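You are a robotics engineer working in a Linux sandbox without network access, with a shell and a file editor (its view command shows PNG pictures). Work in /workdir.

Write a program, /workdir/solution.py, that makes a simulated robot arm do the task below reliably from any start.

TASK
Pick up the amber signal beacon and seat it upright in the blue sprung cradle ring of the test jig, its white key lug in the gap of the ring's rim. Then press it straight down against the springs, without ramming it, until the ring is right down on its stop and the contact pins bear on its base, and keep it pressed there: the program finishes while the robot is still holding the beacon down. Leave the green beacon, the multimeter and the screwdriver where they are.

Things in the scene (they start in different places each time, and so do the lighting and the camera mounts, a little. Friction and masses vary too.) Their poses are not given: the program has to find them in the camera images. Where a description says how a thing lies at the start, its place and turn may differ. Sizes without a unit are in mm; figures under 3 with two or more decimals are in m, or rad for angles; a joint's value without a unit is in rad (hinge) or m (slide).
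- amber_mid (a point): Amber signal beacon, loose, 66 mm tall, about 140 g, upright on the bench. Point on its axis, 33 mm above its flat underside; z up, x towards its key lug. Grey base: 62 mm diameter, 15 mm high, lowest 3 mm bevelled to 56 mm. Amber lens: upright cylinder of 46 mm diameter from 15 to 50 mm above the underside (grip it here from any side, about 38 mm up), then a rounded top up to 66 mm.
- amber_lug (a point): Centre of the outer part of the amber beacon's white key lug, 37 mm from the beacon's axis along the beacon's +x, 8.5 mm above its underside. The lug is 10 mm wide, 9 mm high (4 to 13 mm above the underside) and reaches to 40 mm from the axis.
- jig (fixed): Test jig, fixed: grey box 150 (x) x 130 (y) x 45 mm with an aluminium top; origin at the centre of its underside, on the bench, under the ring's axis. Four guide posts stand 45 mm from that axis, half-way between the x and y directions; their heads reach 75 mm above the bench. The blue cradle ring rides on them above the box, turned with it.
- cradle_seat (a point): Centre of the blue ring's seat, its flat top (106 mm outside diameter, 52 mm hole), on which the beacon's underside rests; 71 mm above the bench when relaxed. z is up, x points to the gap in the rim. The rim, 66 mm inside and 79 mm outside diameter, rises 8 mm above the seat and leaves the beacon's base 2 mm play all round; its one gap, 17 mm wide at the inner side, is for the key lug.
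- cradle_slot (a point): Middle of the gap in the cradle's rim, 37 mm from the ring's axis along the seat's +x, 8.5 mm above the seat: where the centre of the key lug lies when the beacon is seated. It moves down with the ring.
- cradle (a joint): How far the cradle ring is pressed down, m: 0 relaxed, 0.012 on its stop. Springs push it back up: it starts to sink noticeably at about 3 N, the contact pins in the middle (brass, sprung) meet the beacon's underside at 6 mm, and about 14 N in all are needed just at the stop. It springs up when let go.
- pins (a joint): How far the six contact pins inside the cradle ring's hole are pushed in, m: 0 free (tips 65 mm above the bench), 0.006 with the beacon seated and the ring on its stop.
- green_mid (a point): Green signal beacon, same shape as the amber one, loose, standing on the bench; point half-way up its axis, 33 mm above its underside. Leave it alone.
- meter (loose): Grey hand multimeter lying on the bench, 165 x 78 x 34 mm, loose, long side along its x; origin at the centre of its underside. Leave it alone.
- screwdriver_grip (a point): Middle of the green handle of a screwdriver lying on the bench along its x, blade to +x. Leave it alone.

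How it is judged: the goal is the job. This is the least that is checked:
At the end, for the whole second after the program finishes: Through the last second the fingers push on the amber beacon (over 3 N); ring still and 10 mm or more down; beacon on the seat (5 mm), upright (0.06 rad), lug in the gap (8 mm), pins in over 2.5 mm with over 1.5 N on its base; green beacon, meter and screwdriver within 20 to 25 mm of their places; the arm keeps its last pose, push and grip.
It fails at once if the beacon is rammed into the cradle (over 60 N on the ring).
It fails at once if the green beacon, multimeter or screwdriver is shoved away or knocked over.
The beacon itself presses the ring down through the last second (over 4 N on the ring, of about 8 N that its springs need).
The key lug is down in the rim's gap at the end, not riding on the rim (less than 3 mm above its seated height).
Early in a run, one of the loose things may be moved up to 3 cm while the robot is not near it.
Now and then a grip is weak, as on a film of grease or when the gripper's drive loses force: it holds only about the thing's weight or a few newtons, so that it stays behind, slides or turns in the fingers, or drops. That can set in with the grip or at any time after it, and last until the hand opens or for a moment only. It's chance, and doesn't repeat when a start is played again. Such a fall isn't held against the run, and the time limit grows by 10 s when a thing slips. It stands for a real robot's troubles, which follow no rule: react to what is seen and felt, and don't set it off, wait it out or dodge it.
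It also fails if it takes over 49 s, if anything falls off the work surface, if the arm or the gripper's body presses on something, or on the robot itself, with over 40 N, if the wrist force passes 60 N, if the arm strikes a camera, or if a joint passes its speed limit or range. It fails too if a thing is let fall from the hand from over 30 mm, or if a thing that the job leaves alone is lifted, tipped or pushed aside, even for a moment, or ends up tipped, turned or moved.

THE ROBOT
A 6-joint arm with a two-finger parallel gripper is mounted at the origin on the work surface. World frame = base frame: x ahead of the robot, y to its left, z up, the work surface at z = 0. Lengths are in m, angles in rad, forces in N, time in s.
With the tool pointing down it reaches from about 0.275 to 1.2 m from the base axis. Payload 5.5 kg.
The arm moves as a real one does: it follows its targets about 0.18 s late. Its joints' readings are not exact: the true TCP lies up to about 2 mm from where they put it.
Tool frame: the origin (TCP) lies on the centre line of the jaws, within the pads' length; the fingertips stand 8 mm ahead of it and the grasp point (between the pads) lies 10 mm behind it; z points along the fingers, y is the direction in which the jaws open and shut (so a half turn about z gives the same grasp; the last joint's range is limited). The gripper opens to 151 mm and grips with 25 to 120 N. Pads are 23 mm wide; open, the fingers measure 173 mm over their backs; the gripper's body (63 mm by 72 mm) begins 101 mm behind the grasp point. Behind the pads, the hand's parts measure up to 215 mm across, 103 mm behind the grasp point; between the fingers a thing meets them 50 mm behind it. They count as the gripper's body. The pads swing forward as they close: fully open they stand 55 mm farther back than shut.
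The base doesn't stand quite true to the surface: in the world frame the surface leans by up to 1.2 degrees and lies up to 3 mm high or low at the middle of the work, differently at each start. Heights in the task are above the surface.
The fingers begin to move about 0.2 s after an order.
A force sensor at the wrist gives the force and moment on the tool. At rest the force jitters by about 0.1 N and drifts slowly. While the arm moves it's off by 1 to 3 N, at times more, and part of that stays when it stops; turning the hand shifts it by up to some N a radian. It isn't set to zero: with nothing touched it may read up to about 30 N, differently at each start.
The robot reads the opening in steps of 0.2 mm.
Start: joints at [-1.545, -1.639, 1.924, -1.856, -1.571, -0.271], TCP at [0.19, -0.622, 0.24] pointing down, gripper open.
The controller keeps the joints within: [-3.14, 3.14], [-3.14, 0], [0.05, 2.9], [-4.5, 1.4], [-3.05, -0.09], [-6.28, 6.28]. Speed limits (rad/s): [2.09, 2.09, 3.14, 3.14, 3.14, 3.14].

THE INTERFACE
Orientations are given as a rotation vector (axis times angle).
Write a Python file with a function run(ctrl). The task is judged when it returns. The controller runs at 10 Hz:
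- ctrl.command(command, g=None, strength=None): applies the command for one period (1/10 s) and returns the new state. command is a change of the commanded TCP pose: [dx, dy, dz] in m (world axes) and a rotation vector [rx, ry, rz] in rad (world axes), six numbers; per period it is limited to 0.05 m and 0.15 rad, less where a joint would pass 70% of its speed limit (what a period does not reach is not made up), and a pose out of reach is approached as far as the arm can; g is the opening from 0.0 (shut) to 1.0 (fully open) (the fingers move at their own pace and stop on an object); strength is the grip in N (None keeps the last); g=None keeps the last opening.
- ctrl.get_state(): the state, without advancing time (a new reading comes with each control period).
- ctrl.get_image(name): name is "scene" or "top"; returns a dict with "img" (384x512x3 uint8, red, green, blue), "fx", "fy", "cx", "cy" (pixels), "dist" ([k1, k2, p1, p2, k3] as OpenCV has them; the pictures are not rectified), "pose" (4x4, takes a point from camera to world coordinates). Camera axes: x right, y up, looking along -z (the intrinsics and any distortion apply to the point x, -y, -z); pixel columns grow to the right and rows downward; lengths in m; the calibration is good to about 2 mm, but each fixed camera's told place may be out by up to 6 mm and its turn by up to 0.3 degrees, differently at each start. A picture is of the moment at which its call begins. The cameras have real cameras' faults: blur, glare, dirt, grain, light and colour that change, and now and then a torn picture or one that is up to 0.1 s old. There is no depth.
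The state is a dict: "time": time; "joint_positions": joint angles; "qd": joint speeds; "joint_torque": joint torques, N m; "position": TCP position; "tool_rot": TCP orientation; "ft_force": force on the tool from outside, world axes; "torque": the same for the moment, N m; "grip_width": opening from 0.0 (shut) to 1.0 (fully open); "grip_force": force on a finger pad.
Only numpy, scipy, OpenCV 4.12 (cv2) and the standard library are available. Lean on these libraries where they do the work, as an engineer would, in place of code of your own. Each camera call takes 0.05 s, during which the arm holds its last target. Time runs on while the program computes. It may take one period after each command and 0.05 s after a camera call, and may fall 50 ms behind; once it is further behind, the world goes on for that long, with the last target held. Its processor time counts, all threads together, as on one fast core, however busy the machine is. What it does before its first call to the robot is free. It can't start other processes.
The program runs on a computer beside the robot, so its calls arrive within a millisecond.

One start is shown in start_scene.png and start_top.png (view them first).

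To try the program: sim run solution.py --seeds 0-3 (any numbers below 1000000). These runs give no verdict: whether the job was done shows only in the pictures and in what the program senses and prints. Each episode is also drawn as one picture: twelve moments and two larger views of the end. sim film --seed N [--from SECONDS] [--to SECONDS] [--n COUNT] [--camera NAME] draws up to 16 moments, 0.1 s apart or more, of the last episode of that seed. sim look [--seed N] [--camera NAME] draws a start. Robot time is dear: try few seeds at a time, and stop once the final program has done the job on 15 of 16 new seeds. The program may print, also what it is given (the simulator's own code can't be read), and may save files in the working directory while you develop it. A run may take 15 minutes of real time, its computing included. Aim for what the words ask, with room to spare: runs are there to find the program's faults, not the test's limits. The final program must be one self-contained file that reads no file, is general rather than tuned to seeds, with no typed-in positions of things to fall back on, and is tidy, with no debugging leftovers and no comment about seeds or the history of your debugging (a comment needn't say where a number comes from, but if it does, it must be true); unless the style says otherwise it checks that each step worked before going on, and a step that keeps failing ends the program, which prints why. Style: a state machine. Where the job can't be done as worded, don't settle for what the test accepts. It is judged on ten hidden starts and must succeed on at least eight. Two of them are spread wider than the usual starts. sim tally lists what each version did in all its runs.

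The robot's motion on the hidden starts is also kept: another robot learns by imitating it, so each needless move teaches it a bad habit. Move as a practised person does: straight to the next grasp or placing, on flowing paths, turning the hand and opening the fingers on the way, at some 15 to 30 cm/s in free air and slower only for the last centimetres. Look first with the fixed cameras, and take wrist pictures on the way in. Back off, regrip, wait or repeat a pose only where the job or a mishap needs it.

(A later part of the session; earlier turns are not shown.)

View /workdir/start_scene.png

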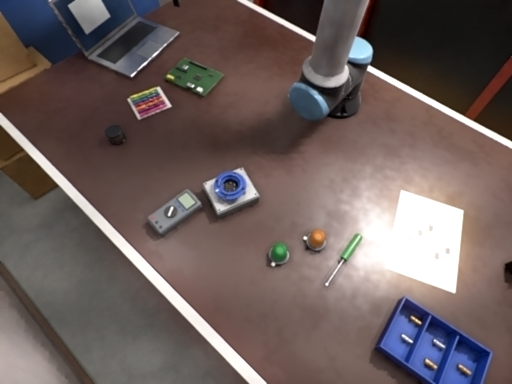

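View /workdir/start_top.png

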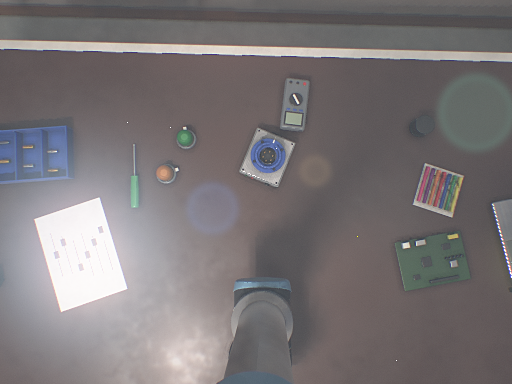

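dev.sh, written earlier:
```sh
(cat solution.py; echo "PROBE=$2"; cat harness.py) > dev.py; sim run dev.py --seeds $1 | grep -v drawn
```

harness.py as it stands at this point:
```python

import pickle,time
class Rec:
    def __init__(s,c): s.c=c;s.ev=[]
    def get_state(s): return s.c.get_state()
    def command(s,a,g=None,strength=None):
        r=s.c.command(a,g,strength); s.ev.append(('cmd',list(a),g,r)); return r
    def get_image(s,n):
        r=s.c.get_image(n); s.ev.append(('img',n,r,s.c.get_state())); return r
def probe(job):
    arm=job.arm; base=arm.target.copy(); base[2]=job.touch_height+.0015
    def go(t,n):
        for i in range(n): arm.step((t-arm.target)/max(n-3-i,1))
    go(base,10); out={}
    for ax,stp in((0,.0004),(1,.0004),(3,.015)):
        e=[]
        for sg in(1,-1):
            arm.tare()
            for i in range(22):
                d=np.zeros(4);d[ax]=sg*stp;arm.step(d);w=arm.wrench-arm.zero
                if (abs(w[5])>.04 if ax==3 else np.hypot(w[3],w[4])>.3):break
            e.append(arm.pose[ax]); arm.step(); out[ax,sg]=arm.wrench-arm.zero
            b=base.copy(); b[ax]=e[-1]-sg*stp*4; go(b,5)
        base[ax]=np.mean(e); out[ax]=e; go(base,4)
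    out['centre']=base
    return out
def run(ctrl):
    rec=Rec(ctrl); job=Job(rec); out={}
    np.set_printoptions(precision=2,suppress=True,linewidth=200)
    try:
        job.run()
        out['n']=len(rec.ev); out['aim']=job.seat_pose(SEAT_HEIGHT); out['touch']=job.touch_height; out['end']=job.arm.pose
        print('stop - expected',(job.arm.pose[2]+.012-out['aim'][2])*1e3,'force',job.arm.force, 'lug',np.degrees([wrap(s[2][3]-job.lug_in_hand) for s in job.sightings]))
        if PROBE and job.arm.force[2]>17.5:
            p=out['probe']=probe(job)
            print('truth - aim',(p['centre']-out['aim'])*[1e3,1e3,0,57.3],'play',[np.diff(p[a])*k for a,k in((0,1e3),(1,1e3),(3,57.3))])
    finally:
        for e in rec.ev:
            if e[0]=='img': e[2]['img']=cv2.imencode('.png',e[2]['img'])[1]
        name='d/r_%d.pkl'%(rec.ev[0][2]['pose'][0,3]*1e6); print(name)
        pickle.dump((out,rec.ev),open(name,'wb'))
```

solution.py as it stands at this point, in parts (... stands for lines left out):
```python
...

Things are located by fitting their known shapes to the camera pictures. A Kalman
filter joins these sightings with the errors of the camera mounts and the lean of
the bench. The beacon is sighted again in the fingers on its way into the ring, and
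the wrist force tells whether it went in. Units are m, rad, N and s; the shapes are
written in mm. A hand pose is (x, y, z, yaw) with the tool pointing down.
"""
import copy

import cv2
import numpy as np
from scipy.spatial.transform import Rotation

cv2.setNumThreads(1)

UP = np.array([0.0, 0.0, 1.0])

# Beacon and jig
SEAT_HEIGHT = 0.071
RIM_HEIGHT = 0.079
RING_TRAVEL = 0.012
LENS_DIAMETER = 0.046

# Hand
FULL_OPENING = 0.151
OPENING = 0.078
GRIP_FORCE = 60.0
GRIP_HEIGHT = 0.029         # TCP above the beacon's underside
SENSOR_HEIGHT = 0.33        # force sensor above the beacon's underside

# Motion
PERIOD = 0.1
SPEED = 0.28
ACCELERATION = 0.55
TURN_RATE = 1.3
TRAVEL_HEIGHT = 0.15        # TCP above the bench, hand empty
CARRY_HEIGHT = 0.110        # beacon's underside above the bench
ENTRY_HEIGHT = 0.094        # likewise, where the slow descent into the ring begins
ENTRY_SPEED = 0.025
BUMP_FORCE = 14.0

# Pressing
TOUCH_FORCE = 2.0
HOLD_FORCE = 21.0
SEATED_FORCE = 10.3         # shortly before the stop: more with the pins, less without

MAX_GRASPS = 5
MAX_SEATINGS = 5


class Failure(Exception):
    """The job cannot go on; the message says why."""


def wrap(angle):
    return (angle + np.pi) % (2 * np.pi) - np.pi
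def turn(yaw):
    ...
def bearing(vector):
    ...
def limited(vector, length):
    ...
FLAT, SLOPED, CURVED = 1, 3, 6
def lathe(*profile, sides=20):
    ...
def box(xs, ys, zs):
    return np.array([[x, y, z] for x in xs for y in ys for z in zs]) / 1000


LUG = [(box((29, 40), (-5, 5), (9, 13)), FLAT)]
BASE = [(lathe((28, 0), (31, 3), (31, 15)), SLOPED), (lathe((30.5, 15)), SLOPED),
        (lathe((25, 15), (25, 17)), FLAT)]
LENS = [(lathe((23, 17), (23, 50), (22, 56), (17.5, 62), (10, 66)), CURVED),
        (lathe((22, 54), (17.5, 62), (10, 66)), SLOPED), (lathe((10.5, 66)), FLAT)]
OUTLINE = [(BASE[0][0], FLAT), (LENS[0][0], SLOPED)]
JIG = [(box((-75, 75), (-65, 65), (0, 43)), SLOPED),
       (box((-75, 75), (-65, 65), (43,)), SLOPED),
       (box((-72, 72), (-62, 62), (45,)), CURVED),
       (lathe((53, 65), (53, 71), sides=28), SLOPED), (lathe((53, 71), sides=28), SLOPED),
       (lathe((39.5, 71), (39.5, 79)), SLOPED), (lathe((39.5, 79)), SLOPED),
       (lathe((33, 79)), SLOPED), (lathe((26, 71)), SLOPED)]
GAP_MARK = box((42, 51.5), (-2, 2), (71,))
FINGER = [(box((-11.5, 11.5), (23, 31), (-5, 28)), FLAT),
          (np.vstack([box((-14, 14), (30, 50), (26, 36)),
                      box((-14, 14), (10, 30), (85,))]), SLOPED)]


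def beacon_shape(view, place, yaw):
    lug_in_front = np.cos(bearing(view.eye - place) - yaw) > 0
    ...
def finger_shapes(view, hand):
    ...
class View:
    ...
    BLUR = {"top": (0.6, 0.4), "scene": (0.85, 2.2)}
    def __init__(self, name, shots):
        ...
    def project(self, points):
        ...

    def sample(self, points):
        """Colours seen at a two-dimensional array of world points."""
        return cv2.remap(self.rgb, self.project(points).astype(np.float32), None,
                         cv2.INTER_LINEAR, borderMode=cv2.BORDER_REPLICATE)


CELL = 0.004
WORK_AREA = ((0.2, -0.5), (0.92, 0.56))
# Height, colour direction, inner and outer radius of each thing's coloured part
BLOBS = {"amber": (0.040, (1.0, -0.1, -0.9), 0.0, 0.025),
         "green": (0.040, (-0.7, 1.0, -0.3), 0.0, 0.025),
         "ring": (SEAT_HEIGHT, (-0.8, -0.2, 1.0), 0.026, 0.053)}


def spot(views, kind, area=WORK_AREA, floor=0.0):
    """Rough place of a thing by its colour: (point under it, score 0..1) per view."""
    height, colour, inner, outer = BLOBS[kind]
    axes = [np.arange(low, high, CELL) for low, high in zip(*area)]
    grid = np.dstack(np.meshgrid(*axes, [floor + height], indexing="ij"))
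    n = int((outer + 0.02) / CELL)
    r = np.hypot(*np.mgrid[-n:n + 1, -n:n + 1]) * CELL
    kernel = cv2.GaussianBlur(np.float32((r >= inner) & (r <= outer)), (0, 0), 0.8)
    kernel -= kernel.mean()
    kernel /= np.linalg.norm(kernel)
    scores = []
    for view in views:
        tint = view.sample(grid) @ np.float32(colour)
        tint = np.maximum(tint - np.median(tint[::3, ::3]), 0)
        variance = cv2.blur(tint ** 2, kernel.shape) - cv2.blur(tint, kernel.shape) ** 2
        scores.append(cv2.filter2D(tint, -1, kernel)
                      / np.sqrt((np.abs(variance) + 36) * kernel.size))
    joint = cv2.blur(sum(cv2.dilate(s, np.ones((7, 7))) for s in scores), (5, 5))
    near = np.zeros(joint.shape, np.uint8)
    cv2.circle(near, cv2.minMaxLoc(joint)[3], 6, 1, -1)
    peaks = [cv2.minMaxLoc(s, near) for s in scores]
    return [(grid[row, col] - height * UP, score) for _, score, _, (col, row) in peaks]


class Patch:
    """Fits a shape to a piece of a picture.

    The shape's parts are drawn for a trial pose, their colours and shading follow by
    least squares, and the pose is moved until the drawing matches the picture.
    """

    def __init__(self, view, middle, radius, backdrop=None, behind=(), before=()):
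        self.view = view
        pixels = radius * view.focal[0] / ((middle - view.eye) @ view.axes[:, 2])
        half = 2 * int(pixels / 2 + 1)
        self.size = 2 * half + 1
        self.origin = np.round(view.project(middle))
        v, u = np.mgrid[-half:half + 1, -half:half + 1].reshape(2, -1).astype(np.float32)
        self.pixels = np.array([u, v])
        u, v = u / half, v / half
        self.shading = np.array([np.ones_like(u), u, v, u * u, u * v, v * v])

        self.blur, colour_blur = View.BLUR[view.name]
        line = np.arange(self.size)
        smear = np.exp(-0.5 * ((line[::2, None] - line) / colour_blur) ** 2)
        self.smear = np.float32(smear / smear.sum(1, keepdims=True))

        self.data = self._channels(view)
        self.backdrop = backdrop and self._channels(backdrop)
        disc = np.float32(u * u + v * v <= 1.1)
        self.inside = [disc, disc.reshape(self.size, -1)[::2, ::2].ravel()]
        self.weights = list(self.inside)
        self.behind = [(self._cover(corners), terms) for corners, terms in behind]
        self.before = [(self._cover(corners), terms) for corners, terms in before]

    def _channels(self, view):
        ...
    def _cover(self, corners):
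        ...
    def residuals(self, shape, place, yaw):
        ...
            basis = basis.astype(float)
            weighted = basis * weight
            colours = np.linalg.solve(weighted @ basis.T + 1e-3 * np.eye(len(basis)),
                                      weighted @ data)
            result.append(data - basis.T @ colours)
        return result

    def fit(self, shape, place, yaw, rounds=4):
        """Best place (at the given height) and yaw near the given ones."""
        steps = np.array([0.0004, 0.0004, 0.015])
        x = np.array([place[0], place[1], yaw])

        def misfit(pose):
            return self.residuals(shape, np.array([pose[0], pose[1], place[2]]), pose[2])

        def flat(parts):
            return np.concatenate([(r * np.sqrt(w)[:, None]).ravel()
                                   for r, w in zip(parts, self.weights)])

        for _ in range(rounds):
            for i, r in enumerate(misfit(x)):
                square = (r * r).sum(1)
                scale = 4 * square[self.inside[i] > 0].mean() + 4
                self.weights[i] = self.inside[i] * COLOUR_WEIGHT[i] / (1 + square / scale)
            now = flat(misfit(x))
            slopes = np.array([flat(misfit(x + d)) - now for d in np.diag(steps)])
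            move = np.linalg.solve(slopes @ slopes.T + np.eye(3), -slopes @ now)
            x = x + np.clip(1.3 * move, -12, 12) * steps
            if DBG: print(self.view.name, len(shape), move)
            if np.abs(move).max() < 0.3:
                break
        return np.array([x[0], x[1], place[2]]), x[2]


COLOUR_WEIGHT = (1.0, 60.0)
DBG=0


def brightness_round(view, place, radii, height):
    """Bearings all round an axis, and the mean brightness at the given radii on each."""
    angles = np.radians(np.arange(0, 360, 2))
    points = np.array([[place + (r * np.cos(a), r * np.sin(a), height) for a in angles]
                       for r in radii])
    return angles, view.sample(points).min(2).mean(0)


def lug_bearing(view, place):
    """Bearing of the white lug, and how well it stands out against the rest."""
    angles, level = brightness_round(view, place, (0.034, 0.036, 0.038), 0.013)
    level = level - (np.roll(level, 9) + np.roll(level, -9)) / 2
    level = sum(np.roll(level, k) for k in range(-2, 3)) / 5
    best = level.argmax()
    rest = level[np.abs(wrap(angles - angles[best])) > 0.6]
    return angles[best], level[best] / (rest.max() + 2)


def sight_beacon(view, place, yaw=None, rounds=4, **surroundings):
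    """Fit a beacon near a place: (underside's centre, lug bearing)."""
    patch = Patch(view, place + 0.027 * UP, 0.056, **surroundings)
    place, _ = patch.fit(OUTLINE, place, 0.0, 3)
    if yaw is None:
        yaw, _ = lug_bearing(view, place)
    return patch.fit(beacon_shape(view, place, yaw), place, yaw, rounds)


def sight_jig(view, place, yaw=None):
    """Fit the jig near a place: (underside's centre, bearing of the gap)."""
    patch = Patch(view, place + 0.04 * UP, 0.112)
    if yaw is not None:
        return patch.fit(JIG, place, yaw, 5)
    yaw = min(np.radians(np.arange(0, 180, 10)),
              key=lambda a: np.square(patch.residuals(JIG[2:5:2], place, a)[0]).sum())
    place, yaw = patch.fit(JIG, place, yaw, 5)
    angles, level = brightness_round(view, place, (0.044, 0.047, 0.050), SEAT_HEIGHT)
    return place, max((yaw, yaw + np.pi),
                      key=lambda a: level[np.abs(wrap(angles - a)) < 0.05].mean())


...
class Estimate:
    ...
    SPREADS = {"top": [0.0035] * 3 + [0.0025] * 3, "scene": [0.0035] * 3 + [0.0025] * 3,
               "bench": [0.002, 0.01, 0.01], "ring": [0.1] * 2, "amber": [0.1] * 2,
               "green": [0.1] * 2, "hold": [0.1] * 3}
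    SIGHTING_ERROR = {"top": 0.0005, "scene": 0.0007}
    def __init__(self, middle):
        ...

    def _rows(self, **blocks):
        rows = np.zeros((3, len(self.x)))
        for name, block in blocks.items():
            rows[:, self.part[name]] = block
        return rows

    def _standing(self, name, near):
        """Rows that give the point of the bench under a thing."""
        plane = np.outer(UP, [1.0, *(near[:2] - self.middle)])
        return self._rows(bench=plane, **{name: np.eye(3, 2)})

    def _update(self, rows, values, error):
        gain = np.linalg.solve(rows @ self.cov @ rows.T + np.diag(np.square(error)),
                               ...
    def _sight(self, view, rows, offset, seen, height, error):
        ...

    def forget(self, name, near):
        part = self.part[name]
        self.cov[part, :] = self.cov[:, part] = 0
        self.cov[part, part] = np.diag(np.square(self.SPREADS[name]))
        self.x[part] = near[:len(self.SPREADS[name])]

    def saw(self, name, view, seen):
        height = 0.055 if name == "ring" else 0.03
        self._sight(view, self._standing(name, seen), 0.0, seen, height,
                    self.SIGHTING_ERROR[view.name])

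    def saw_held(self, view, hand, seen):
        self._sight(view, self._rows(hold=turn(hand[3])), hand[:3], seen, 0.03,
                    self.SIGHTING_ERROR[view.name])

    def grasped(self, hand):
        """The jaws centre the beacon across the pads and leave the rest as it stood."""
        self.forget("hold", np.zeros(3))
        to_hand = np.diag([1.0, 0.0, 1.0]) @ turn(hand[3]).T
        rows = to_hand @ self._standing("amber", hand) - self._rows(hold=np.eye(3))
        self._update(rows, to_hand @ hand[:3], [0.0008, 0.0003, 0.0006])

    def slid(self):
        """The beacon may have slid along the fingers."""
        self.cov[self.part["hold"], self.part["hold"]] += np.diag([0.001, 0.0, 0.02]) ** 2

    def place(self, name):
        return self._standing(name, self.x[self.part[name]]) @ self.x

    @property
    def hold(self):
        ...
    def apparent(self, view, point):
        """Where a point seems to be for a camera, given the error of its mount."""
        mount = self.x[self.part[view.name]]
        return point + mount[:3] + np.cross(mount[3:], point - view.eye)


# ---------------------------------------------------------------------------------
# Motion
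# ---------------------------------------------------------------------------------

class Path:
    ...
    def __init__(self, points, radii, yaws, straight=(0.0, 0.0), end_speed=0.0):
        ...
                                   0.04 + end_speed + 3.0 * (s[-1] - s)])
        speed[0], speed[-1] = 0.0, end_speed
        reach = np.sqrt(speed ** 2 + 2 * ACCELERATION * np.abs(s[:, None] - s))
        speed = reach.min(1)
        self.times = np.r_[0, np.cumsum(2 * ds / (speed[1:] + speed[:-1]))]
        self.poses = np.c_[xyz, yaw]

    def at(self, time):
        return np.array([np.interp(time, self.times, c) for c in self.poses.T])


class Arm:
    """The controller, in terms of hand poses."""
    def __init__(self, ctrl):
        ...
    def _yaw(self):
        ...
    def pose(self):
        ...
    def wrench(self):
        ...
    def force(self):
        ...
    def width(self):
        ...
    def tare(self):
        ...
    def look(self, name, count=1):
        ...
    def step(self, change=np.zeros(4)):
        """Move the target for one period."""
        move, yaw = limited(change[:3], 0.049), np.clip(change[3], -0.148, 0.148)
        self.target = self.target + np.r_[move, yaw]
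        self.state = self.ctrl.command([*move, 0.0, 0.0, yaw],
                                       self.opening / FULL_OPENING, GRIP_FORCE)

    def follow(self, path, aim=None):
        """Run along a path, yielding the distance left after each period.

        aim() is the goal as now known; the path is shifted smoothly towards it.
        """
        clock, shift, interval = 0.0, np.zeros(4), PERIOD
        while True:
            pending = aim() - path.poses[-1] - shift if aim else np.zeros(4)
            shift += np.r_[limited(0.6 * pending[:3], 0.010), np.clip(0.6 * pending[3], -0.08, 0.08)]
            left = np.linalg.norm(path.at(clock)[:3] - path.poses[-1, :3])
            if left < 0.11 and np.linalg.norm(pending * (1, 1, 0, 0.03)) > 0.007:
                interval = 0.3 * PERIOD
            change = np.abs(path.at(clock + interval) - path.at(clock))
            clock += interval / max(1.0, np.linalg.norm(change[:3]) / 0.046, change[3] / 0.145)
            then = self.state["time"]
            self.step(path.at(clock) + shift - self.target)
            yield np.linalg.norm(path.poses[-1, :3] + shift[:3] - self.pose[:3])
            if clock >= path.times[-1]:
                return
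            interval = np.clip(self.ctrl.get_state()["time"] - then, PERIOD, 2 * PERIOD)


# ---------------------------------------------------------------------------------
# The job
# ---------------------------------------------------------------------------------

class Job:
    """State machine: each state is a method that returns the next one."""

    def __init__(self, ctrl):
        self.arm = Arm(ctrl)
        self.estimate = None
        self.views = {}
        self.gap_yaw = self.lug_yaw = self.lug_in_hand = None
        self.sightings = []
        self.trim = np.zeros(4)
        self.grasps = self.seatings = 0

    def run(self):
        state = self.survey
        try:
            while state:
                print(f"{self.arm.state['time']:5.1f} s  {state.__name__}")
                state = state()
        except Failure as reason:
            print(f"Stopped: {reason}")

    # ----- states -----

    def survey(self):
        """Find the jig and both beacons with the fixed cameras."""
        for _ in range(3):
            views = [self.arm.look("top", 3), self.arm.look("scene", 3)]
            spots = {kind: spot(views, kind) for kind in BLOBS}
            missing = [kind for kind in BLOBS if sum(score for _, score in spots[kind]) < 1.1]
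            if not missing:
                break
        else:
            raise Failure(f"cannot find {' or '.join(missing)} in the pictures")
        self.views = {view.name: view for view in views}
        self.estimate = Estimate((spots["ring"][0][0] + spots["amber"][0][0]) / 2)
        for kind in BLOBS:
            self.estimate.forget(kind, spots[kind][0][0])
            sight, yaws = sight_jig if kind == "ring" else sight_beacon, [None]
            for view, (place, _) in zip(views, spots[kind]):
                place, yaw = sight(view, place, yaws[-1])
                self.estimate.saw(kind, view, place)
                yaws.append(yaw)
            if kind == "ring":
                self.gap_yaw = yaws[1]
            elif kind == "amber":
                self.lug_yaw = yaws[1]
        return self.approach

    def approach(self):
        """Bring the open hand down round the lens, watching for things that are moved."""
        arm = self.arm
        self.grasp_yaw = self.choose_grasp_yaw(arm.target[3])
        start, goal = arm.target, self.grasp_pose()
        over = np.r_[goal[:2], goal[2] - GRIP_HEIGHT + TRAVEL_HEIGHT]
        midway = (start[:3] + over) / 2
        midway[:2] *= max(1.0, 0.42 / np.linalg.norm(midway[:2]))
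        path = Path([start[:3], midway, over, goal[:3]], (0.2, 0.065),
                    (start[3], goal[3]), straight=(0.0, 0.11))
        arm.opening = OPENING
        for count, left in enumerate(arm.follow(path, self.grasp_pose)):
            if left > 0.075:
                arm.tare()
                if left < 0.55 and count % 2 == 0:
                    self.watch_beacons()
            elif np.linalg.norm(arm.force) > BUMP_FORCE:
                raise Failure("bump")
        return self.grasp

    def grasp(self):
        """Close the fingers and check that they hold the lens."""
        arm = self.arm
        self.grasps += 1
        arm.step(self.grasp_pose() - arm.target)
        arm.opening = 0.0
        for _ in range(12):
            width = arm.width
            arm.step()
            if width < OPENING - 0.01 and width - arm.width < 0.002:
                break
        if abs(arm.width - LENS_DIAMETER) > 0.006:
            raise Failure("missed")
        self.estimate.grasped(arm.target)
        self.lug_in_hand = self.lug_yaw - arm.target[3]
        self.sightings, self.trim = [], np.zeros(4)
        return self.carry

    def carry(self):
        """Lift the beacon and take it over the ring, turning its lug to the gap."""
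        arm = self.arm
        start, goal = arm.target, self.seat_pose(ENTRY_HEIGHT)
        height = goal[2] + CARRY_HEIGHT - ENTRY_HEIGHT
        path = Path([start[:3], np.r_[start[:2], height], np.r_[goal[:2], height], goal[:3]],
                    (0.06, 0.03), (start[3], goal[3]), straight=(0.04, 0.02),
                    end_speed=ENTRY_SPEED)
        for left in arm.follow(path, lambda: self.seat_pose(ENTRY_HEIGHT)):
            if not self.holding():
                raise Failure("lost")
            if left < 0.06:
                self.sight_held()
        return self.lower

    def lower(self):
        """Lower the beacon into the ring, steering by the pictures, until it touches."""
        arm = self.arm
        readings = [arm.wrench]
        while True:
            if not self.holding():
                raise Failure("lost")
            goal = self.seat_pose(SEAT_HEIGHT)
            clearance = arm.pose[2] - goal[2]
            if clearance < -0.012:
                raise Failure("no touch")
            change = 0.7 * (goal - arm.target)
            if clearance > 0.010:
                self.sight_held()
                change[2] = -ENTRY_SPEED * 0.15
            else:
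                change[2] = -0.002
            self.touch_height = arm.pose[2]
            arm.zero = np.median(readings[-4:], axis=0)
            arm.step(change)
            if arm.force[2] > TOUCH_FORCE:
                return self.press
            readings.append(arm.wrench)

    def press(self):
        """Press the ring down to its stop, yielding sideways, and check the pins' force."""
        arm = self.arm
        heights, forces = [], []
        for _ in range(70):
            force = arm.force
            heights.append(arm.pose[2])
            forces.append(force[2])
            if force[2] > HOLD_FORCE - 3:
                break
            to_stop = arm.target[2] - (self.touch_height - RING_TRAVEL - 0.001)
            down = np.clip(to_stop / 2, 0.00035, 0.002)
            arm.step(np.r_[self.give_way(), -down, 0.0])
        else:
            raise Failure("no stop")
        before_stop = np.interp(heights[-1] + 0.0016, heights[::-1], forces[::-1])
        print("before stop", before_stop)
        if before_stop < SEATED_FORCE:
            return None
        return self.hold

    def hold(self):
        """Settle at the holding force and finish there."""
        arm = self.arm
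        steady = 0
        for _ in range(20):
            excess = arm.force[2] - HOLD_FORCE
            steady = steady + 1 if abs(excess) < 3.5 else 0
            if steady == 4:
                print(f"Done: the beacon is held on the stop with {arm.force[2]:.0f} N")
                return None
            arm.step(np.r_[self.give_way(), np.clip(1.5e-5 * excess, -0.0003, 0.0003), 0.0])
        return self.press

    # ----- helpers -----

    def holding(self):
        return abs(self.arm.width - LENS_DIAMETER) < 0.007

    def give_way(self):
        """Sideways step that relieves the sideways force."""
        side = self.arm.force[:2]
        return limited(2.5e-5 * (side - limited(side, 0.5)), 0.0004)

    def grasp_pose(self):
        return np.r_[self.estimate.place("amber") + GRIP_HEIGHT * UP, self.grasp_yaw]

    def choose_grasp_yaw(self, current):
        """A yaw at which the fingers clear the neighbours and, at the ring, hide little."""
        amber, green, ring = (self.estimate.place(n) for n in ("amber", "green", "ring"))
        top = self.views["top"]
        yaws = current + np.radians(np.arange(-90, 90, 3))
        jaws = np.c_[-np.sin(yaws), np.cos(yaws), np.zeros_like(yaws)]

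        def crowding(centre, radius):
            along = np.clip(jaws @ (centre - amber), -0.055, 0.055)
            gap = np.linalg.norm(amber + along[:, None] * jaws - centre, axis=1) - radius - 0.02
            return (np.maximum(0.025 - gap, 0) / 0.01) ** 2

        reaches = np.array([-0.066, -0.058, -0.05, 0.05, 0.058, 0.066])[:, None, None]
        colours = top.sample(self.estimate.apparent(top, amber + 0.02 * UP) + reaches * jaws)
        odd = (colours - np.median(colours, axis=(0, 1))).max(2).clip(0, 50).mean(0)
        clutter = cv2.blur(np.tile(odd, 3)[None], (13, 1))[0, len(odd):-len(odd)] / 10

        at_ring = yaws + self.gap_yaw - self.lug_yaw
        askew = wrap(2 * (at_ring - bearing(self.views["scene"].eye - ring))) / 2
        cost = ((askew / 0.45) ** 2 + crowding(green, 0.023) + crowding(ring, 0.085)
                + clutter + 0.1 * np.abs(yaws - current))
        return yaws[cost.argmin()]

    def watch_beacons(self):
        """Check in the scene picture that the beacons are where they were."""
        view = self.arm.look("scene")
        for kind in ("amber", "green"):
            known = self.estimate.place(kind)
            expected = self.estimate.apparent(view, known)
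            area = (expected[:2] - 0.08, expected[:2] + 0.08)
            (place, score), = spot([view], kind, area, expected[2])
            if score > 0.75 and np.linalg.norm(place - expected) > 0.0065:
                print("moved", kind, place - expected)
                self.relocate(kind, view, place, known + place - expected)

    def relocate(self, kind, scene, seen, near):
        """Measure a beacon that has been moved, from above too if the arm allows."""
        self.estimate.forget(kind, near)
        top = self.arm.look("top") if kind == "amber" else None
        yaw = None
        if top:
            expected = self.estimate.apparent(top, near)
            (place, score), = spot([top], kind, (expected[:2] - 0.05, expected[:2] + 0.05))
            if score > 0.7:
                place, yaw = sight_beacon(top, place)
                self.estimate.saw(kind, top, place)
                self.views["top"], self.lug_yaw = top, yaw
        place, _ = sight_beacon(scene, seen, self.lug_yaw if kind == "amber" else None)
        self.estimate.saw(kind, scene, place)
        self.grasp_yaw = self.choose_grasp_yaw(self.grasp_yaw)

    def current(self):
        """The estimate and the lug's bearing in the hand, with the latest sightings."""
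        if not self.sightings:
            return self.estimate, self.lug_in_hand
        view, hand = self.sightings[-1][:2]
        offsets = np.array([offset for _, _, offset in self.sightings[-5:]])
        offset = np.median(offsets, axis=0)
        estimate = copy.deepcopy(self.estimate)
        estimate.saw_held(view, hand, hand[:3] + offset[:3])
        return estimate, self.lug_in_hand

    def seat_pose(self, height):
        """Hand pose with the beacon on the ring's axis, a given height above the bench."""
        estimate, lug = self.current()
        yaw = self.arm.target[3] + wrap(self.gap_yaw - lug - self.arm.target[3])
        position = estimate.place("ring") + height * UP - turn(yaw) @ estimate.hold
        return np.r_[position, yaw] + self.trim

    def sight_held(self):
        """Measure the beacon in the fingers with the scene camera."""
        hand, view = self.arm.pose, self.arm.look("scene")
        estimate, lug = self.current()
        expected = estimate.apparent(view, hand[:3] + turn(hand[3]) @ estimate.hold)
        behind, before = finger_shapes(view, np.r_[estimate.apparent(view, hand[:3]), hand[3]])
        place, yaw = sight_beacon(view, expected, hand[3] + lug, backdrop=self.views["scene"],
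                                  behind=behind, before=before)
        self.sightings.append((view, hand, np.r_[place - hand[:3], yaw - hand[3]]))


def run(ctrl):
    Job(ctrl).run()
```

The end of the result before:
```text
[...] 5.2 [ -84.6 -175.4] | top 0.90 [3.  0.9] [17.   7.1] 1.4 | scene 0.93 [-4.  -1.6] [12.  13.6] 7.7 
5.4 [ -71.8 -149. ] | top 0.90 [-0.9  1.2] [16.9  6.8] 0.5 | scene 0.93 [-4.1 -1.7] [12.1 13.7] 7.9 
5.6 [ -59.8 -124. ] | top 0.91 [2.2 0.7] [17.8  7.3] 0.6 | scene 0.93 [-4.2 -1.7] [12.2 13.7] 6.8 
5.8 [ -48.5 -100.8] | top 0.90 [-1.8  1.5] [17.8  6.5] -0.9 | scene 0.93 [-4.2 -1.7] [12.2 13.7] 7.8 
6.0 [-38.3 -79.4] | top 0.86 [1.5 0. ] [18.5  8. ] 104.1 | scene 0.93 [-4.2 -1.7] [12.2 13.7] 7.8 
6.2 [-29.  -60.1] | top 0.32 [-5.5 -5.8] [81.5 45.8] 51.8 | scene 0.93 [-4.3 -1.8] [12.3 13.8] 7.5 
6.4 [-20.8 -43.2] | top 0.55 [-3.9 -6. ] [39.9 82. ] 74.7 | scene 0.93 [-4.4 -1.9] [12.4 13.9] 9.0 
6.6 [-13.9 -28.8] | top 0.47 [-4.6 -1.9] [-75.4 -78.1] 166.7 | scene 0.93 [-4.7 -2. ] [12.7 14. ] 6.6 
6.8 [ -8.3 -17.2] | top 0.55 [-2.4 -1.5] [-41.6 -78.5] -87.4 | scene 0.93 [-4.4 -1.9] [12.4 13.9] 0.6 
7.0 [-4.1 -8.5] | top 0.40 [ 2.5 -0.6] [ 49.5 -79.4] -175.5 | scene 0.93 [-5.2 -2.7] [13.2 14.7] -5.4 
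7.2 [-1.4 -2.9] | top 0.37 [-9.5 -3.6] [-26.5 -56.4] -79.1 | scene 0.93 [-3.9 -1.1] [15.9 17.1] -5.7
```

```bash
cd /workdir; python3 - <<'E'
import pickle,numpy as np
for f in('443014','440550','422605'):
    out,ev=pickle.load(open(f'd/r_{f}.pkl','rb'))
    W=np.array([np.r_[e[3]['ft_force'],e[3]['torque']] for e in ev[out['n']+10:] if e[0]=='cmd'])
    W-=W.mean(0); print((W[:,4]@W[:,4])/-(W[:,0]@W[:,4]),(W[:,3]@W[:,3])/(W[:,1]@W[:,3]))
s=open('solution.py').read()
s=s[:s.index("class Job:")]
s=s.replace("            if DBG: print(self.view.name, len(shape), move)\n","").replace("\n\nCOLOUR_WEIGHT = (1.0, 60.0)\nDBG=0\n","")
s=s.replace('''    def __init__(self, view, middle, radius, backdrop''','''    CHANNEL_WEIGHTS = (1.0, 60.0)

    def __init__(self, view, middle, radius, backdrop''').replace("self.weights[i] = self.inside[i] * COLOUR_WEIGHT[i] / (1 + square / scale)","self.weights[i] = self.CHANNEL_WEIGHTS[i] * self.inside[i] / (1 + square / scale)")
s=s.replace('"amber": (0.040','"amber": (0.045').replace('"green": (0.040','"green": (0.045')
s=s.replace("GRIP_HEIGHT = 0.029 ","GRIP_HEIGHT = 0.026 ").replace("SENSOR_HEIGHT = 0.33 ","SENSOR_HEIGHT = 0.43 ").replace("HOLD_FORCE = 21.0","HOLD_FORCE = 22.0").replace("TOUCH_FORCE = 2.0","TOUCH_FORCE = 1.8")
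s=s.replace('''def spot(views, kind, area=WORK_AREA, floor=0.0):
    """Rough place of a thing by its colour: (point under it, score 0..1) per view."""
    height, colour, inner, outer = BLOBS[kind]
''','''def spot(views, kind, near=None):
    """Rough place of a thing by its colour: (point under it, score 0..1) per view."""
    height, colour, inner, outer = BLOBS[kind]
    area, floor = (WORK_AREA, 0.0) if near is None else ((near[:2] - 0.08, near[:2] + 0.08), near[2])
''').replace('''    near = np.zeros(joint.shape, np.uint8)
    cv2.circle(near, cv2.minMaxLoc(joint)[3], 6, 1, -1)
    peaks = [cv2.minMaxLoc(s, near) for s in scores]''','''    mask = np.zeros(joint.shape, np.uint8)
    cv2.circle(mask, cv2.minMaxLoc(joint)[3], 6, 1, -1)
    peaks = [cv2.minMaxLoc(s, mask) for s in scores]''')
s=s.replace('''    def fit(self, shape, place, yaw, rounds=4):
        """Best place (at the given height) and yaw near the given ones."""
        steps = np.array([0.0004, 0.0004, 0.015])
''','''    def fit(self, shape, place, yaw, rounds, turning=True):
        """Best place (at the given height) and, if turning, yaw near the given ones."""
        steps = np.diag([0.0004, 0.0004, 0.015])[:3 if turning else 2]
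''').replace("for d in np.diag(steps)])","for d in steps])").replace("slopes @ slopes.T + np.eye(3)","slopes @ slopes.T + np.eye(len(steps))").replace("np.clip(1.3 * move, -12, 12) * steps","np.clip(1.3 * move, -12, 12) @ steps")
a=s.index("def lug_bearing");b=s.index("def sight_jig")
s=s[:a]+'''def lug_bearing(view, place):
    """Bearing of the white lug, a narrow bright spot on the base's edge."""
    angles, level = brightness_round(view, place, (0.034, 0.036, 0.038), 0.013)
    level = level - np.maximum(np.roll(level, 9), np.roll(level, -9))
    return angles[sum(np.roll(level, k) for k in range(-2, 3)).argmax()]


def sight_beacon(view, place, yaw=None, turning=False, **surroundings):
    """Fit a beacon near a place: (underside's centre, lug bearing).

    Without a yaw the lug is searched for, which needs the view from above.
    """
    patch = Patch(view, place + 0.027 * UP, 0.056, **surroundings)
    place, _ = patch.fit(OUTLINE, place, 0.0, 3, turning=False)
    if yaw is None:
        yaw, turning = lug_bearing(view, place), True
    return patch.fit(beacon_shape(view, place, yaw), place, yaw, 4, turning)


'''+s[b:]
s=s.replace('GAP_MARK = box((42, 51.5), (-2, 2), (71,))\n','')
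s=s.replace('''    def _standing(self, name, near):
        """Rows that give the point of the bench under a thing."""''','''    def _standing(self, name, near):
        """Rows that give the point of the bench under a thing."""''')
s=s.replace('''    def saw(self, name, view, seen):
        height = 0.055 if name == "ring" else 0.03
        self._sight(view, self._standing(name, seen), 0.0, seen, height,''','''    def saw(self, name, view, seen, support=0.0):
        height = 0.055 if name == "ring" else 0.03
        self._sight(view, self._standing(name, seen), support * UP, seen, height,''')
s=s.replace('''    def grasped(self, hand):''','''    def grasped(self, hand, support):''').replace("self._update(rows, to_hand @ hand[:3], [","self._update(rows, to_hand @ (hand[:3] - support * UP), [")
s=s.replace('''    def slid(self):
        """The beacon may have slid along the fingers."""
        self.cov[self.part["hold"], self.part["hold"]] += np.diag([0.001, 0.0, 0.02]) ** 2
''','''    def slid(self):
        """The beacon has slid along the fingers by an unknown amount."""
        self.cov[self.part["hold"], self.part["hold"]] += np.diag([0.001, 0.0, 0.02]) ** 2
''')
s=s.replace('''        return point + mount[:3] + np.cross(mount[3:], point - view.eye)
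''','''        return point + mount[:3] + np.cross(mount[3:], point - view.eye)

    def triangulate(self, views, seen):
        """The point nearest to the lines of sight, with the mounts' errors taken out."""
        across = [np.linalg.svd((p - view.eye)[None])[2][1:] for view, p in zip(views, seen)]
        offsets = [a @ (2 * p - self.apparent(view, p)) for a, view, p in zip(across, views, seen)]
        return np.linalg.lstsq(np.vstack(across), np.concatenate(offsets), rcond=None)[0]
''')
s=s.replace('''    def follow(self, path, aim=None):''','''    def move(self, path):
        for _ in self.follow(path):
            pass

    def set_fingers(self, opening):
        """Open or close the fingers and wait until they stop."""
        start, self.opening = self.width, opening
        for _ in range(12):
            before = self.width
            self.step()
            if abs(self.width - start) > 0.004 and abs(self.width - before) < 0.002:
                break

    def follow(self, path, aim=None):''')
s+='''class Job:
    """State machine: each state is a method that returns the next one.

    survey > approach > grasp > carry > lower > press > hold is the way without mishaps.
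    """

    def __init__(self, ctrl):
        self.arm = Arm(ctrl)
        self.estimate = None
        self.views = {}             # pictures of the work with the arm out of the way
        self.gap_yaw = None
        self.lug_yaw = None         # bearing of the lug while the beacon stands free
        self.support = 0.0          # height above the bench of what the beacon stands on
        self.last_seen = None       # the standing beacon in the scene picture
        self.grasp_yaw = None
        self.lug_in_hand = None
        self.sightings = []         # (view, hand pose, beacon's offset and yaw) while held
        self.slipped = False        # the beacon may sit askew in the fingers
        self.trim = np.zeros(4)     # correction learnt from landing on the rim
        self.touch_height = None
        self.tries = collections.Counter()

    def run(self):
        state = self.survey
        try:
            while state:
                print(f"{self.arm.state['time']:5.1f} s  {state.__name__}")
                state = state()
        except Failure as reason:
            print(f"Stopped: {reason}")

    def count(self, mishap, limit):
        """Report a mishap, and give up if it keeps happening."""
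        print(f"         {mishap}")
        self.tries[mishap] += 1
        if self.tries[mishap] > limit:
            raise Failure(f"{mishap}, {limit + 1} times")

    # ----- the job's steps -----

    def survey(self):
        """Find the jig and both beacons with the fixed cameras."""
        views = [self.arm.look("top", 3), self.arm.look("scene", 3)]
        spots = {kind: spot(views, kind) for kind in BLOBS}
        for kind, found in spots.items():
            if sum(score for _, score in found) < 1.2:
                self.count(f"no clear view of the {kind} part", 3)
                return self.survey
        self.views = {view.name: view for view in views}
        self.estimate = Estimate((spots["ring"][0][0] + spots["amber"][0][0]) / 2)
        self.gap_yaw, _ = self.measure("ring", views, spots["ring"])
        self.lug_yaw, self.last_seen = self.measure("amber", views, spots["amber"])
        self.measure("green", views, spots["green"])
        return self.approach

    def approach(self):
        """Bring the open hand down round the lens, watching for things that are moved."""
        arm = self.arm
        self.grasp_yaw = self.choose_grasp_yaw(arm.target[3])
        start, goal = arm.target, self.grasp_pose()
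        over = goal[:3] + (TRAVEL_HEIGHT - GRIP_HEIGHT - self.support / 2) * UP
        midway = (start[:3] + over) / 2
        if np.linalg.norm(over - start[:3]) > 0.4:
            midway[:2] *= max(1.0, BASE_CLEARANCE / np.linalg.norm(midway[:2]))
        path = Path([start[:3], midway, over, goal[:3]], (0.2, 0.065 - self.support / 2),
                    (start[3], goal[3]), straight=(0.0, 0.11))
        arm.opening = OPENING
        for count, left in enumerate(arm.follow(path, self.grasp_pose)):
            if left > 0.1:
                arm.tare()
                if 0.15 < left < 0.55 and count % 2 == 0:
                    self.watch_beacons()
            elif np.linalg.norm(arm.force) > BUMP_FORCE:
                self.count("the fingers ran into something", 2)
                return self.search
        return self.grasp

    def grasp(self):
        """Close the fingers and check that they hold the lens."""
        arm = self.arm
        arm.set_fingers(0.0)
        if not self.holding():
            self.count("the fingers missed the lens", 2)
            return self.search
        self.estimate.grasped(arm.target, self.support)
        self.lug_in_hand = self.lug_yaw - arm.target[3]
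        self.sightings, self.trim, self.slipped = [], np.zeros(4), self.support > 0
        return self.carry

    def carry(self):
        """Lift the beacon and take it over the ring, turning its lug to the gap."""
        arm = self.arm
        start, goal = arm.target, self.seat_pose(ENTRY_HEIGHT)
        path = Path.arch(start, goal, goal[2] + CARRY_HEIGHT - ENTRY_HEIGHT, ENTRY_SPEED)
        for left in arm.follow(path, lambda: self.seat_pose(ENTRY_HEIGHT)):
            if not self.holding():
                return self.lost
            if left < 0.07 and abs(goal[3] - arm.pose[3]) < 0.45:
                self.sight_held()
        return self.lower

    def lower(self):
        """Lower the beacon into the ring, steering by the pictures, until it touches."""
        arm = self.arm
        readings = [arm.wrench]
        while self.holding():
            goal = self.seat_pose(SEAT_HEIGHT)
            clearance = arm.pose[2] - goal[2]
            if clearance < -0.008:
                return self.regrip
            change = 0.7 * (goal - arm.target)
            change[2] = -ENTRY_SPEED * PERIOD
            if clearance > RIM_HEIGHT - SEAT_HEIGHT + 0.004:
                self.sight_held()
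                change[2] *= 1.4
            self.touch_height = arm.pose[2]
            arm.zero = np.median(readings[-4:], axis=0)
            arm.step(change)
            if arm.force[2] > TOUCH_FORCE:
                return self.press
            readings.append(arm.wrench)
        return self.lost

    def press(self):
        """Press the ring down to its stop, and check that the pins push on the beacon."""
        arm = self.arm
        depths, forces = [], []
        while True:
            depths.append(self.touch_height - arm.pose[2])
            forces.append(arm.force[2])
            if forces[-1] > STOP_FORCE:
                break
            if not self.holding():
                return self.lost
            if len(forces) == 3 and max(forces[1:]) < TOUCH_FORCE / 2:
                return self.lower
            rise = forces[-1] - np.interp(depths[-1] - 0.0025, depths, forces)
            if depths[-1] > RING_TRAVEL + 0.002 and rise < 0.6 or len(forces) > 60:
                return self.regrip
            to_stop = arm.target[2] - (self.touch_height - RING_TRAVEL - 0.0015)
            arm.step(np.r_[self.give_way(), -np.clip(to_stop / 2, 0.0004, 0.0022), 0.0])
        if np.interp(depths[-1] - 0.0016, depths, forces) < SEATED_FORCE:
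            return self.back_off
        return self.regrip if self.slipped else self.hold

    def hold(self):
        """Settle at the holding force and finish there."""
        arm = self.arm
        stop_height, steady = arm.pose[2], 0
        for _ in range(20):
            excess = arm.force[2] - HOLD_FORCE
            if arm.pose[2] < stop_height - 0.0015 or not self.holding():
                break
            steady = steady + 1 if abs(excess) < 4 else 0
            if steady == 5:
                print(f"Done: the beacon is held on the stop with {arm.force[2]:.0f} N")
                return None
            arm.step(np.r_[0.4 * self.give_way(), np.clip(1.2e-5 * excess, -0.0003, 0.0003), 0.0])
        return self.regrip

    # ----- mishaps -----

    def regrip(self):
        """The beacon has slid in the fingers: let it stand in the ring and grip it anew."""
        self.count("the beacon slid in the fingers", 3)
        arm = self.arm
        for _ in range(10):
            if arm.force[2] < 4.0:
                break
            arm.step(np.r_[0.0, 0.0, 0.002, 0.0])
        arm.set_fingers(LENS_DIAMETER + 0.016)
        ring = self.estimate.place("ring")
        self.touch_height = ring[2] + SEAT_HEIGHT + GRIP_HEIGHT
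        arm.move(Path.line(arm.target, np.r_[arm.target[:2], self.touch_height, arm.target[3]]))
        arm.set_fingers(0.0)
        if not self.holding():
            return self.lost
        self.estimate, self.lug_in_hand = self.current()
        self.estimate.hold[2] = -GRIP_HEIGHT
        self.sightings, self.slipped = [], False
        self.touch_height += 0.002
        return self.press

    def back_off(self):
        """The beacon rides on the rim: lift it clear and correct away from the contact."""
        self.count("the beacon landed on the rim", 5)
        arm = self.arm
        loads = []
        for _ in range(3):
            arm.step(np.r_[self.give_way(), 0.0, 0.0])
            loads.append(arm.wrench - arm.zero)
        fx, fy, fz, mx, my, _ = np.mean(loads, axis=0)
        contact = np.array([-my - SENSOR_HEIGHT * fx, mx - SENSOR_HEIGHT * fy]) / max(fz, 5.0)
        print("contact", contact * 1e3)
        away = -contact / np.linalg.norm(contact)
        if abs(wrap(bearing(contact) - self.gap_yaw)) < 0.35:
            # On the lug: turn the way the pictures suggest, or back if that was tried.
            seen = [wrap(offset[3] - self.lug_in_hand) for _, _, offset in self.sightings]
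            way = -np.sign(self.trim[3]) if self.trim[3] else -np.copysign(1, np.median(seen or 0))
            self.trim += np.r_[0.0015 * away, 0.0, 0.09 * way - self.trim[3]]
        else:
            self.trim[:2] += 0.003 * away
        arm.move(Path.line(arm.target, np.r_[arm.target[:2], self.touch_height + 0.003, arm.target[3]]))
        if self.tries["the beacon landed on the rim"] == (2 if self.slipped else 3):
            return self.put_down
        goal = self.seat_pose(SEAT_HEIGHT)
        goal[2] = arm.target[2]
        arm.move(Path.line(arm.target, goal))
        arm.step()
        return self.lower

    def put_down(self):
        """Stand the beacon back on the bench, to start again with a fresh grasp."""
        arm = self.arm
        estimate, _ = self.current()
        place = estimate.place("amber") - turn(self.grasp_yaw) @ estimate.hold
        goal = np.r_[place + 0.015 * UP, self.grasp_yaw]
        arm.move(Path.arch(arm.target, goal, place[2] + CARRY_HEIGHT, ENTRY_SPEED))
        arm.tare()
        while arm.force[2] < 3.0 and arm.pose[2] > place[2] - 0.004:
            arm.step(np.r_[0.0, 0.0, -0.0008, 0.0])
        arm.set_fingers(OPENING)
        return self.search

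    def lost(self):
        """The beacon is out of the fingers: if it just stayed behind, go back for it."""
        self.count("the beacon slipped out", 3)
        arm = self.arm
        arm.opening = OPENING
        self.rise()
        view = arm.look("scene", 3)
        (place, score), = spot([view], "amber", self.last_seen)
        if score > CLEAR_SCORE:
            place, _ = sight_beacon(view, place, self.lug_yaw)
            if np.linalg.norm(place - self.last_seen) < 0.008:
                self.relocate(view, place)
                return self.approach
        return self.search

    def search(self):
        """Move the arm out of the top camera's way and find where the beacon stands."""
        arm = self.arm
        arm.opening = OPENING
        (place, score), = spot([arm.look("scene")], "amber")
        place = place if score > CLEAR_SCORE else arm.target[:3]
        reach = max(np.linalg.norm(place[:2]), BASE_CLEARANCE)
        aside = turn(bearing(place) - 0.24 / reach) @ (reach, 0.0, TRAVEL_HEIGHT + 0.03)
        arm.move(Path.arch(arm.target, np.r_[aside, arm.target[3]], aside[2]))
        views = [arm.look("top", 3), arm.look("scene", 3)]
        found = spot(views, "amber")
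        ring = self.estimate.place("ring")
        in_ring = spot(views, "amber", ring + SEAT_HEIGHT * UP)
        found = max(found, in_ring, key=lambda spots: min(score for _, score in spots))
        if min(score for _, score in found) < 0.6:
            self.count("the beacon cannot be seen", 2)
            return self.search
        lens = [sight_beacon(view, place, 0.0)[0] + 0.03 * UP for view, (place, _) in zip(views, found)]
        underside = self.estimate.triangulate(views, lens) - 0.03 * UP
        self.estimate.forget("amber", underside)
        height = underside[2] - self.estimate.place("amber")[2]
        print("found", underside, height, found)
        if np.linalg.norm((underside - ring)[:2]) < 0.02 and height > SEAT_HEIGHT - 0.008:
            self.support = height
        elif abs(height) < 0.008:
            self.support = 0.0
        else:
            raise Failure("the beacon has fallen over or lies on something")
        found = [(self.estimate.apparent(view, underside), 1.0) for view in views]
        self.lug_yaw, self.last_seen = self.measure("amber", views, found, self.support)
        self.views["top"] = views[0]
        return self.approach

    # ----- seeing -----

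    def measure(self, kind, views, spots, support=0.0):
        """Fit a thing in the top and the scene picture: (yaw, place in the scene picture)."""
        self.estimate.forget(kind, spots[0][0])
        sight = sight_jig if kind == "ring" else sight_beacon
        top_place, yaw = sight(views[0], spots[0][0])
        scene_place, _ = sight(views[1], spots[1][0], yaw)
        self.estimate.saw(kind, views[0], top_place, support)
        self.estimate.saw(kind, views[1], scene_place, support)
        return yaw, scene_place

    def watch_beacons(self):
        """Check in the scene picture that the beacons are still where they were."""
        view = self.arm.look("scene")
        expected = self.estimate.apparent(view, self.estimate.place("green"))
        (place, score), = spot([view], "green", expected)
        if score > CLEAR_SCORE and np.linalg.norm(place - expected) > 0.011:
            self.estimate.forget("green", place)
            self.estimate.saw("green", view, place)
            self.grasp_yaw = self.choose_grasp_yaw(self.grasp_yaw)

        (place, score), = spot([view], "amber", self.last_seen)
        if score > CLEAR_SCORE:
            place, _ = sight_beacon(view, place, self.lug_yaw)
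            if np.linalg.norm(place - self.last_seen) > 0.002:
                print("moved", (place - self.last_seen) * 1e3)
                self.relocate(view, place)
                self.grasp_yaw = self.choose_grasp_yaw(self.grasp_yaw)

    def relocate(self, scene, place):
        """Take in a new place of the beacon, from above too if the arm allows."""
        self.last_seen = place
        self.estimate.forget("amber", place)
        self.estimate.saw("amber", scene, place, self.support)
        near = self.estimate.place("amber") + self.support * UP
        if np.linalg.norm((near - self.arm.pose[:3])[:2]) > 0.24:
            top = self.arm.look("top")
            expected = self.estimate.apparent(top, near)
            (place, score), = spot([top], "amber", expected)
            if score > 0.6 and np.linalg.norm(place - expected) < 0.008:
                place, yaw = sight_beacon(top, place)
                self.estimate.saw("amber", top, place, self.support)
                turned = wrap(yaw - self.lug_yaw)
                self.lug_yaw += turned if abs(turned) > 0.08 else turned / 3
                self.views["top"] = top

    def sight_held(self):
        """Measure the beacon in the fingers with the scene camera."""
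        hand, view = self.arm.pose, self.arm.look("scene")
        estimate, lug = self.current()
        expected = estimate.apparent(view, hand[:3] + turn(hand[3]) @ estimate.hold)
        (rough, _), = spot([view], "amber", expected)
        start = rough if 0.009 < np.linalg.norm(rough - expected) < 0.035 else expected
        behind, before = finger_shapes(view, np.r_[estimate.apparent(view, hand[:3]), hand[3]])
        place, yaw = sight_beacon(view, start, hand[3] + lug, turning=True,
                                  backdrop=self.views["scene"], behind=behind, before=before)
        self.sightings.append((view, hand, np.r_[place - hand[:3], yaw - hand[3]]))

    def current(self):
        """The estimate and the lug's bearing in the hand, given the latest sightings."""
        if not self.sightings:
            return self.estimate, self.lug_in_hand
        view, hand, _ = self.sightings[-1]
        offset = np.median([offset for _, _, offset in self.sightings[-5:]], axis=0)
        estimate = copy.deepcopy(self.estimate)
        estimate.saw_held(view, hand, hand[:3] + offset[:3])
        return estimate, self.lug_in_hand

    # ----- planning -----

    def choose_grasp_yaw(self, current):
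        """A yaw at which the fingers clear the neighbours and, at the ring, hide little."""
        amber, green, ring = (self.estimate.place(n) for n in ("amber", "green", "ring"))
        top = self.views["top"]
        yaws = current + np.radians(np.arange(-90, 90, 3))
        jaws = np.c_[-np.sin(yaws), np.cos(yaws), np.zeros_like(yaws)]

        def crowding(centre, radius):
            along = np.clip(jaws @ (centre - amber), -0.055, 0.055)
            gap = np.linalg.norm(amber + along[:, None] * jaws - centre, axis=1) - radius - 0.02
            return (np.maximum(0.025 - gap, 0) / 0.01) ** 2

        reaches = np.array([-0.066, -0.058, -0.05, 0.05, 0.058, 0.066])[:, None, None]
        colours = top.sample(self.estimate.apparent(top, amber + 0.02 * UP) + reaches * jaws)
        odd = (colours - np.median(colours, axis=(0, 1))).max(2).clip(0, 50).mean(0)
        clutter = uniform_filter1d(odd, 13, mode="wrap") / 10

        at_ring = yaws + self.gap_yaw - self.lug_yaw
        askew = wrap(2 * (at_ring - bearing(self.views["scene"].eye - ring))) / 2
        cost = (askew / 0.45) ** 2 + 0.1 * np.abs(yaws - current)
        if not self.support:
            cost += crowding(green, 0.023) + crowding(ring, 0.085) + clutter
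        return yaws[cost.argmin()]

    def grasp_pose(self):
        height = self.support + GRIP_HEIGHT
        return np.r_[self.estimate.place("amber") + height * UP, self.grasp_yaw]

    def seat_pose(self, height):
        """Hand pose with the beacon on the ring's axis, a given height above the bench."""
        estimate, lug = self.current()
        yaw = self.arm.target[3] + wrap(self.gap_yaw - lug + self.trim[3] - self.arm.target[3])
        position = estimate.place("ring") + height * UP - turn(yaw) @ estimate.hold
        return np.r_[position + self.trim[:3], yaw]

    def rise(self):
        target = self.arm.target
        self.arm.move(Path.line(target, np.r_[target[:2], max(target[2], TRAVEL_HEIGHT), target[3]]))

    def holding(self):
        return abs(self.arm.width - LENS_DIAMETER) < 0.007

    def give_way(self):
        """Sideways step that relieves the sideways force."""
        side = self.arm.force[:2]
        return limited(2.5e-5 * (side - limited(side, 0.5)), 0.0004)


def run(ctrl):
    Job(ctrl).run()
'''
s=s.replace("import copy\n","import collections\nimport copy\n").replace("from scipy.spatial","from scipy.ndimage import uniform_filter1d\nfrom scipy.spatial")
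s=s.replace("BUMP_FORCE = 14.0\n","BASE_CLEARANCE = 0.42       # least distance from the base axis on long moves\nBUMP_FORCE = 14.0\n")
s=s.replace("HOLD_FORCE = 22.0\n","STOP_FORCE = 17.5           # more than springs and pins can give\nHOLD_FORCE = 22.0\n").replace("\nMAX_GRASPS = 5\nMAX_SEATINGS = 5\n","")
s=s.replace("CELL = 0.004\n","CELL = 0.004\nCLEAR_SCORE = 0.78\n")
s=s.replace('''    def at(self, time):''','''    @classmethod
    def line(cls, start, goal):
        return cls([start[:3], goal[:3]], (), (start[3], goal[3]))

    @classmethod
    def arch(cls, start, goal, height, end_speed=0.0):
        """Up to a height, across and down."""
        points = [start[:3], np.r_[start[:2], height], np.r_[goal[:2], height], goal[:3]]
        return cls(points, (0.06, 0.03), (start[3], goal[3]), (0.04, 0.02), end_speed)

    def at(self, time):''')
open('solution.py','w').write(s)

h=open('harness.py').read()
a=h.index("def probe");b=h.index("def run")
h=h[:a]+'''def probe(job,aim):
    arm=job.arm; base=aim.copy(); base[2]=job.arm.pose[2]+.0145
    def go(t,n):
        for i in range(n): arm.step((t-arm.target)/max(n-3-i,1))
    go(base,9); out={}; arm.tare()
    if abs(arm.force).max()>9: return
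    arm.zero=job.zero0
    for ax,stp in((0,.0004),(1,.0004),(3,.015)):
        e=[]
        for sg in(1,-1):
            for i in range(22):
                d=np.zeros(4);d[ax]=sg*stp;arm.step(d);w=arm.wrench-arm.zero
                if -sg*(w[5]/.05 if ax==3 else -w[4]/.35 if ax==0 else w[3]/.35)>1:break
            e.append(arm.pose[ax])
            b=base.copy(); b[ax]=e[-1]-sg*stp*4; go(b,5)
        base[ax]=np.mean(e); out[ax]=e; go(base,4)
    out['centre']=base
    return out
'''+h[b:].replace("probe(job)","probe(job,out['aim'])").replace("        if PROBE","        job.zero0=job.arm.zero\n        if PROBE")
open('harness.py','w').write(h)
E
bash dev.sh 4-7 1
```

```text
0.4242645629368116 0.41562582976679013
0.42811472668425243 0.46235496073441296
0.4064574622458492 0.41954042050112533
seed 4: ran (23.74 s, 0.29 s of it while the program computed)
  peaks (forces smoothed over 0.04 s; joint_speed as a share of its limit): {'wrist_N': 24.4, 'joint_speed': 0.43}
  printed:
      0.0 s  survey
      0.0 s  approach
    moved [17.39 -9.04  0.  ]
      4.7 s  grasp
      5.3 s  carry
      8.4 s  lower
      9.5 s  press
     10.7 s  hold
    Done: the beacon is held on the stop with 24 N
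    stop - expected 2.3149119240226392 force [-4.36  4.58 24.34] lug [14.42  5.99  0.11  7.73 -8.17 -4.8  -8.79  9.53]
    truth - aim [ 1.71 -0.26  0.    1.41] play [array([-4.43]), array([-4.62]), array([-13.13])]
    d/r_438204.pkl
seed 5: ran (26.66 s, 0.26 s of it while the program computed)
  peaks (forces smoothed over 0.04 s; joint_speed as a share of its limit): {'wrist_N': 26.52, 'joint_speed': 0.43}
  printed:
      0.0 s  survey
      0.0 s  approach
      4.3 s  grasp
      4.9 s  carry
      7.3 s  lower
      8.3 s  press
      9.2 s  back_off
             the beacon landed on the rim
    contact [31.07 -9.28]
     10.2 s  lower
     10.4 s  press
     12.8 s  hold
    Done: the beacon is held on the stop with 22 N
    stop - expected 3.0547467028333024 force [-2.77  1.78 21.5 ] lug [-15.43  -5.49 -11.24  -3.56  -7.91  -7.64 -10.73 -12.81]
    truth - aim [3.29 1.28 0.   2.26] play [array([-4.19]), array([-3.99]), array([-13.12])]
    d/r_433030.pkl
seed 6: ran (20.52 s, 0.32 s of it while the program computed)
  peaks (forces smoothed over 0.04 s; joint_speed as a share of its limit): {'wrist_N': 25.31, 'joint_speed': 0.43}
  printed:
      0.0 s  survey
      0.0 s  approach
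    moved [22.91 -2.8   0.  ]
      4.3 s  grasp
      4.9 s  carry
      7.4 s  lower
      8.7 s  press
      9.7 s  hold
    Done: the beacon is held on the stop with 25 N
    stop - expected -1.9210092780260757 force [-3.15  3.23 25.1 ] lug [  9.23  -6.29 -15.66  12.84   4.67  -0.78  -2.2   -7.23]
    truth - aim [-0.66 -1.42  0.    0.55] play [array([-3.65]), array([-4.65]), array([-7.97])]
    d/r_477208.pkl
seed 7: ran (21.76 s, 0.31 s of it while the program computed)
  peaks (forces smoothed over 0.04 s; joint_speed as a share of its limit): {'wrist_N': 29.3, 'joint_speed': 0.4}
  printed:
      0.0 s  survey
      0.0 s  approach
    moved [-13.77  -7.66   0.  ]
      4.7 s  grasp
      5.3 s  carry
      7.7 s  lower
      8.8 s  press
     11.0 s  hold
    Done: the beacon is held on the stop with 20 N
    stop - expected -1.2307414328869144 force [-0.5   0.6  19.73] lug [-0.32 -3.7  -0.45 -0.67  0.41 -0.38  1.66 -2.65]
    truth - aim [-0.94 -2.63  0.    0.98] play [array([-1.43]), array([-4.73]), array([-12.26])]
    d/r_408052.pkl
4 run
```

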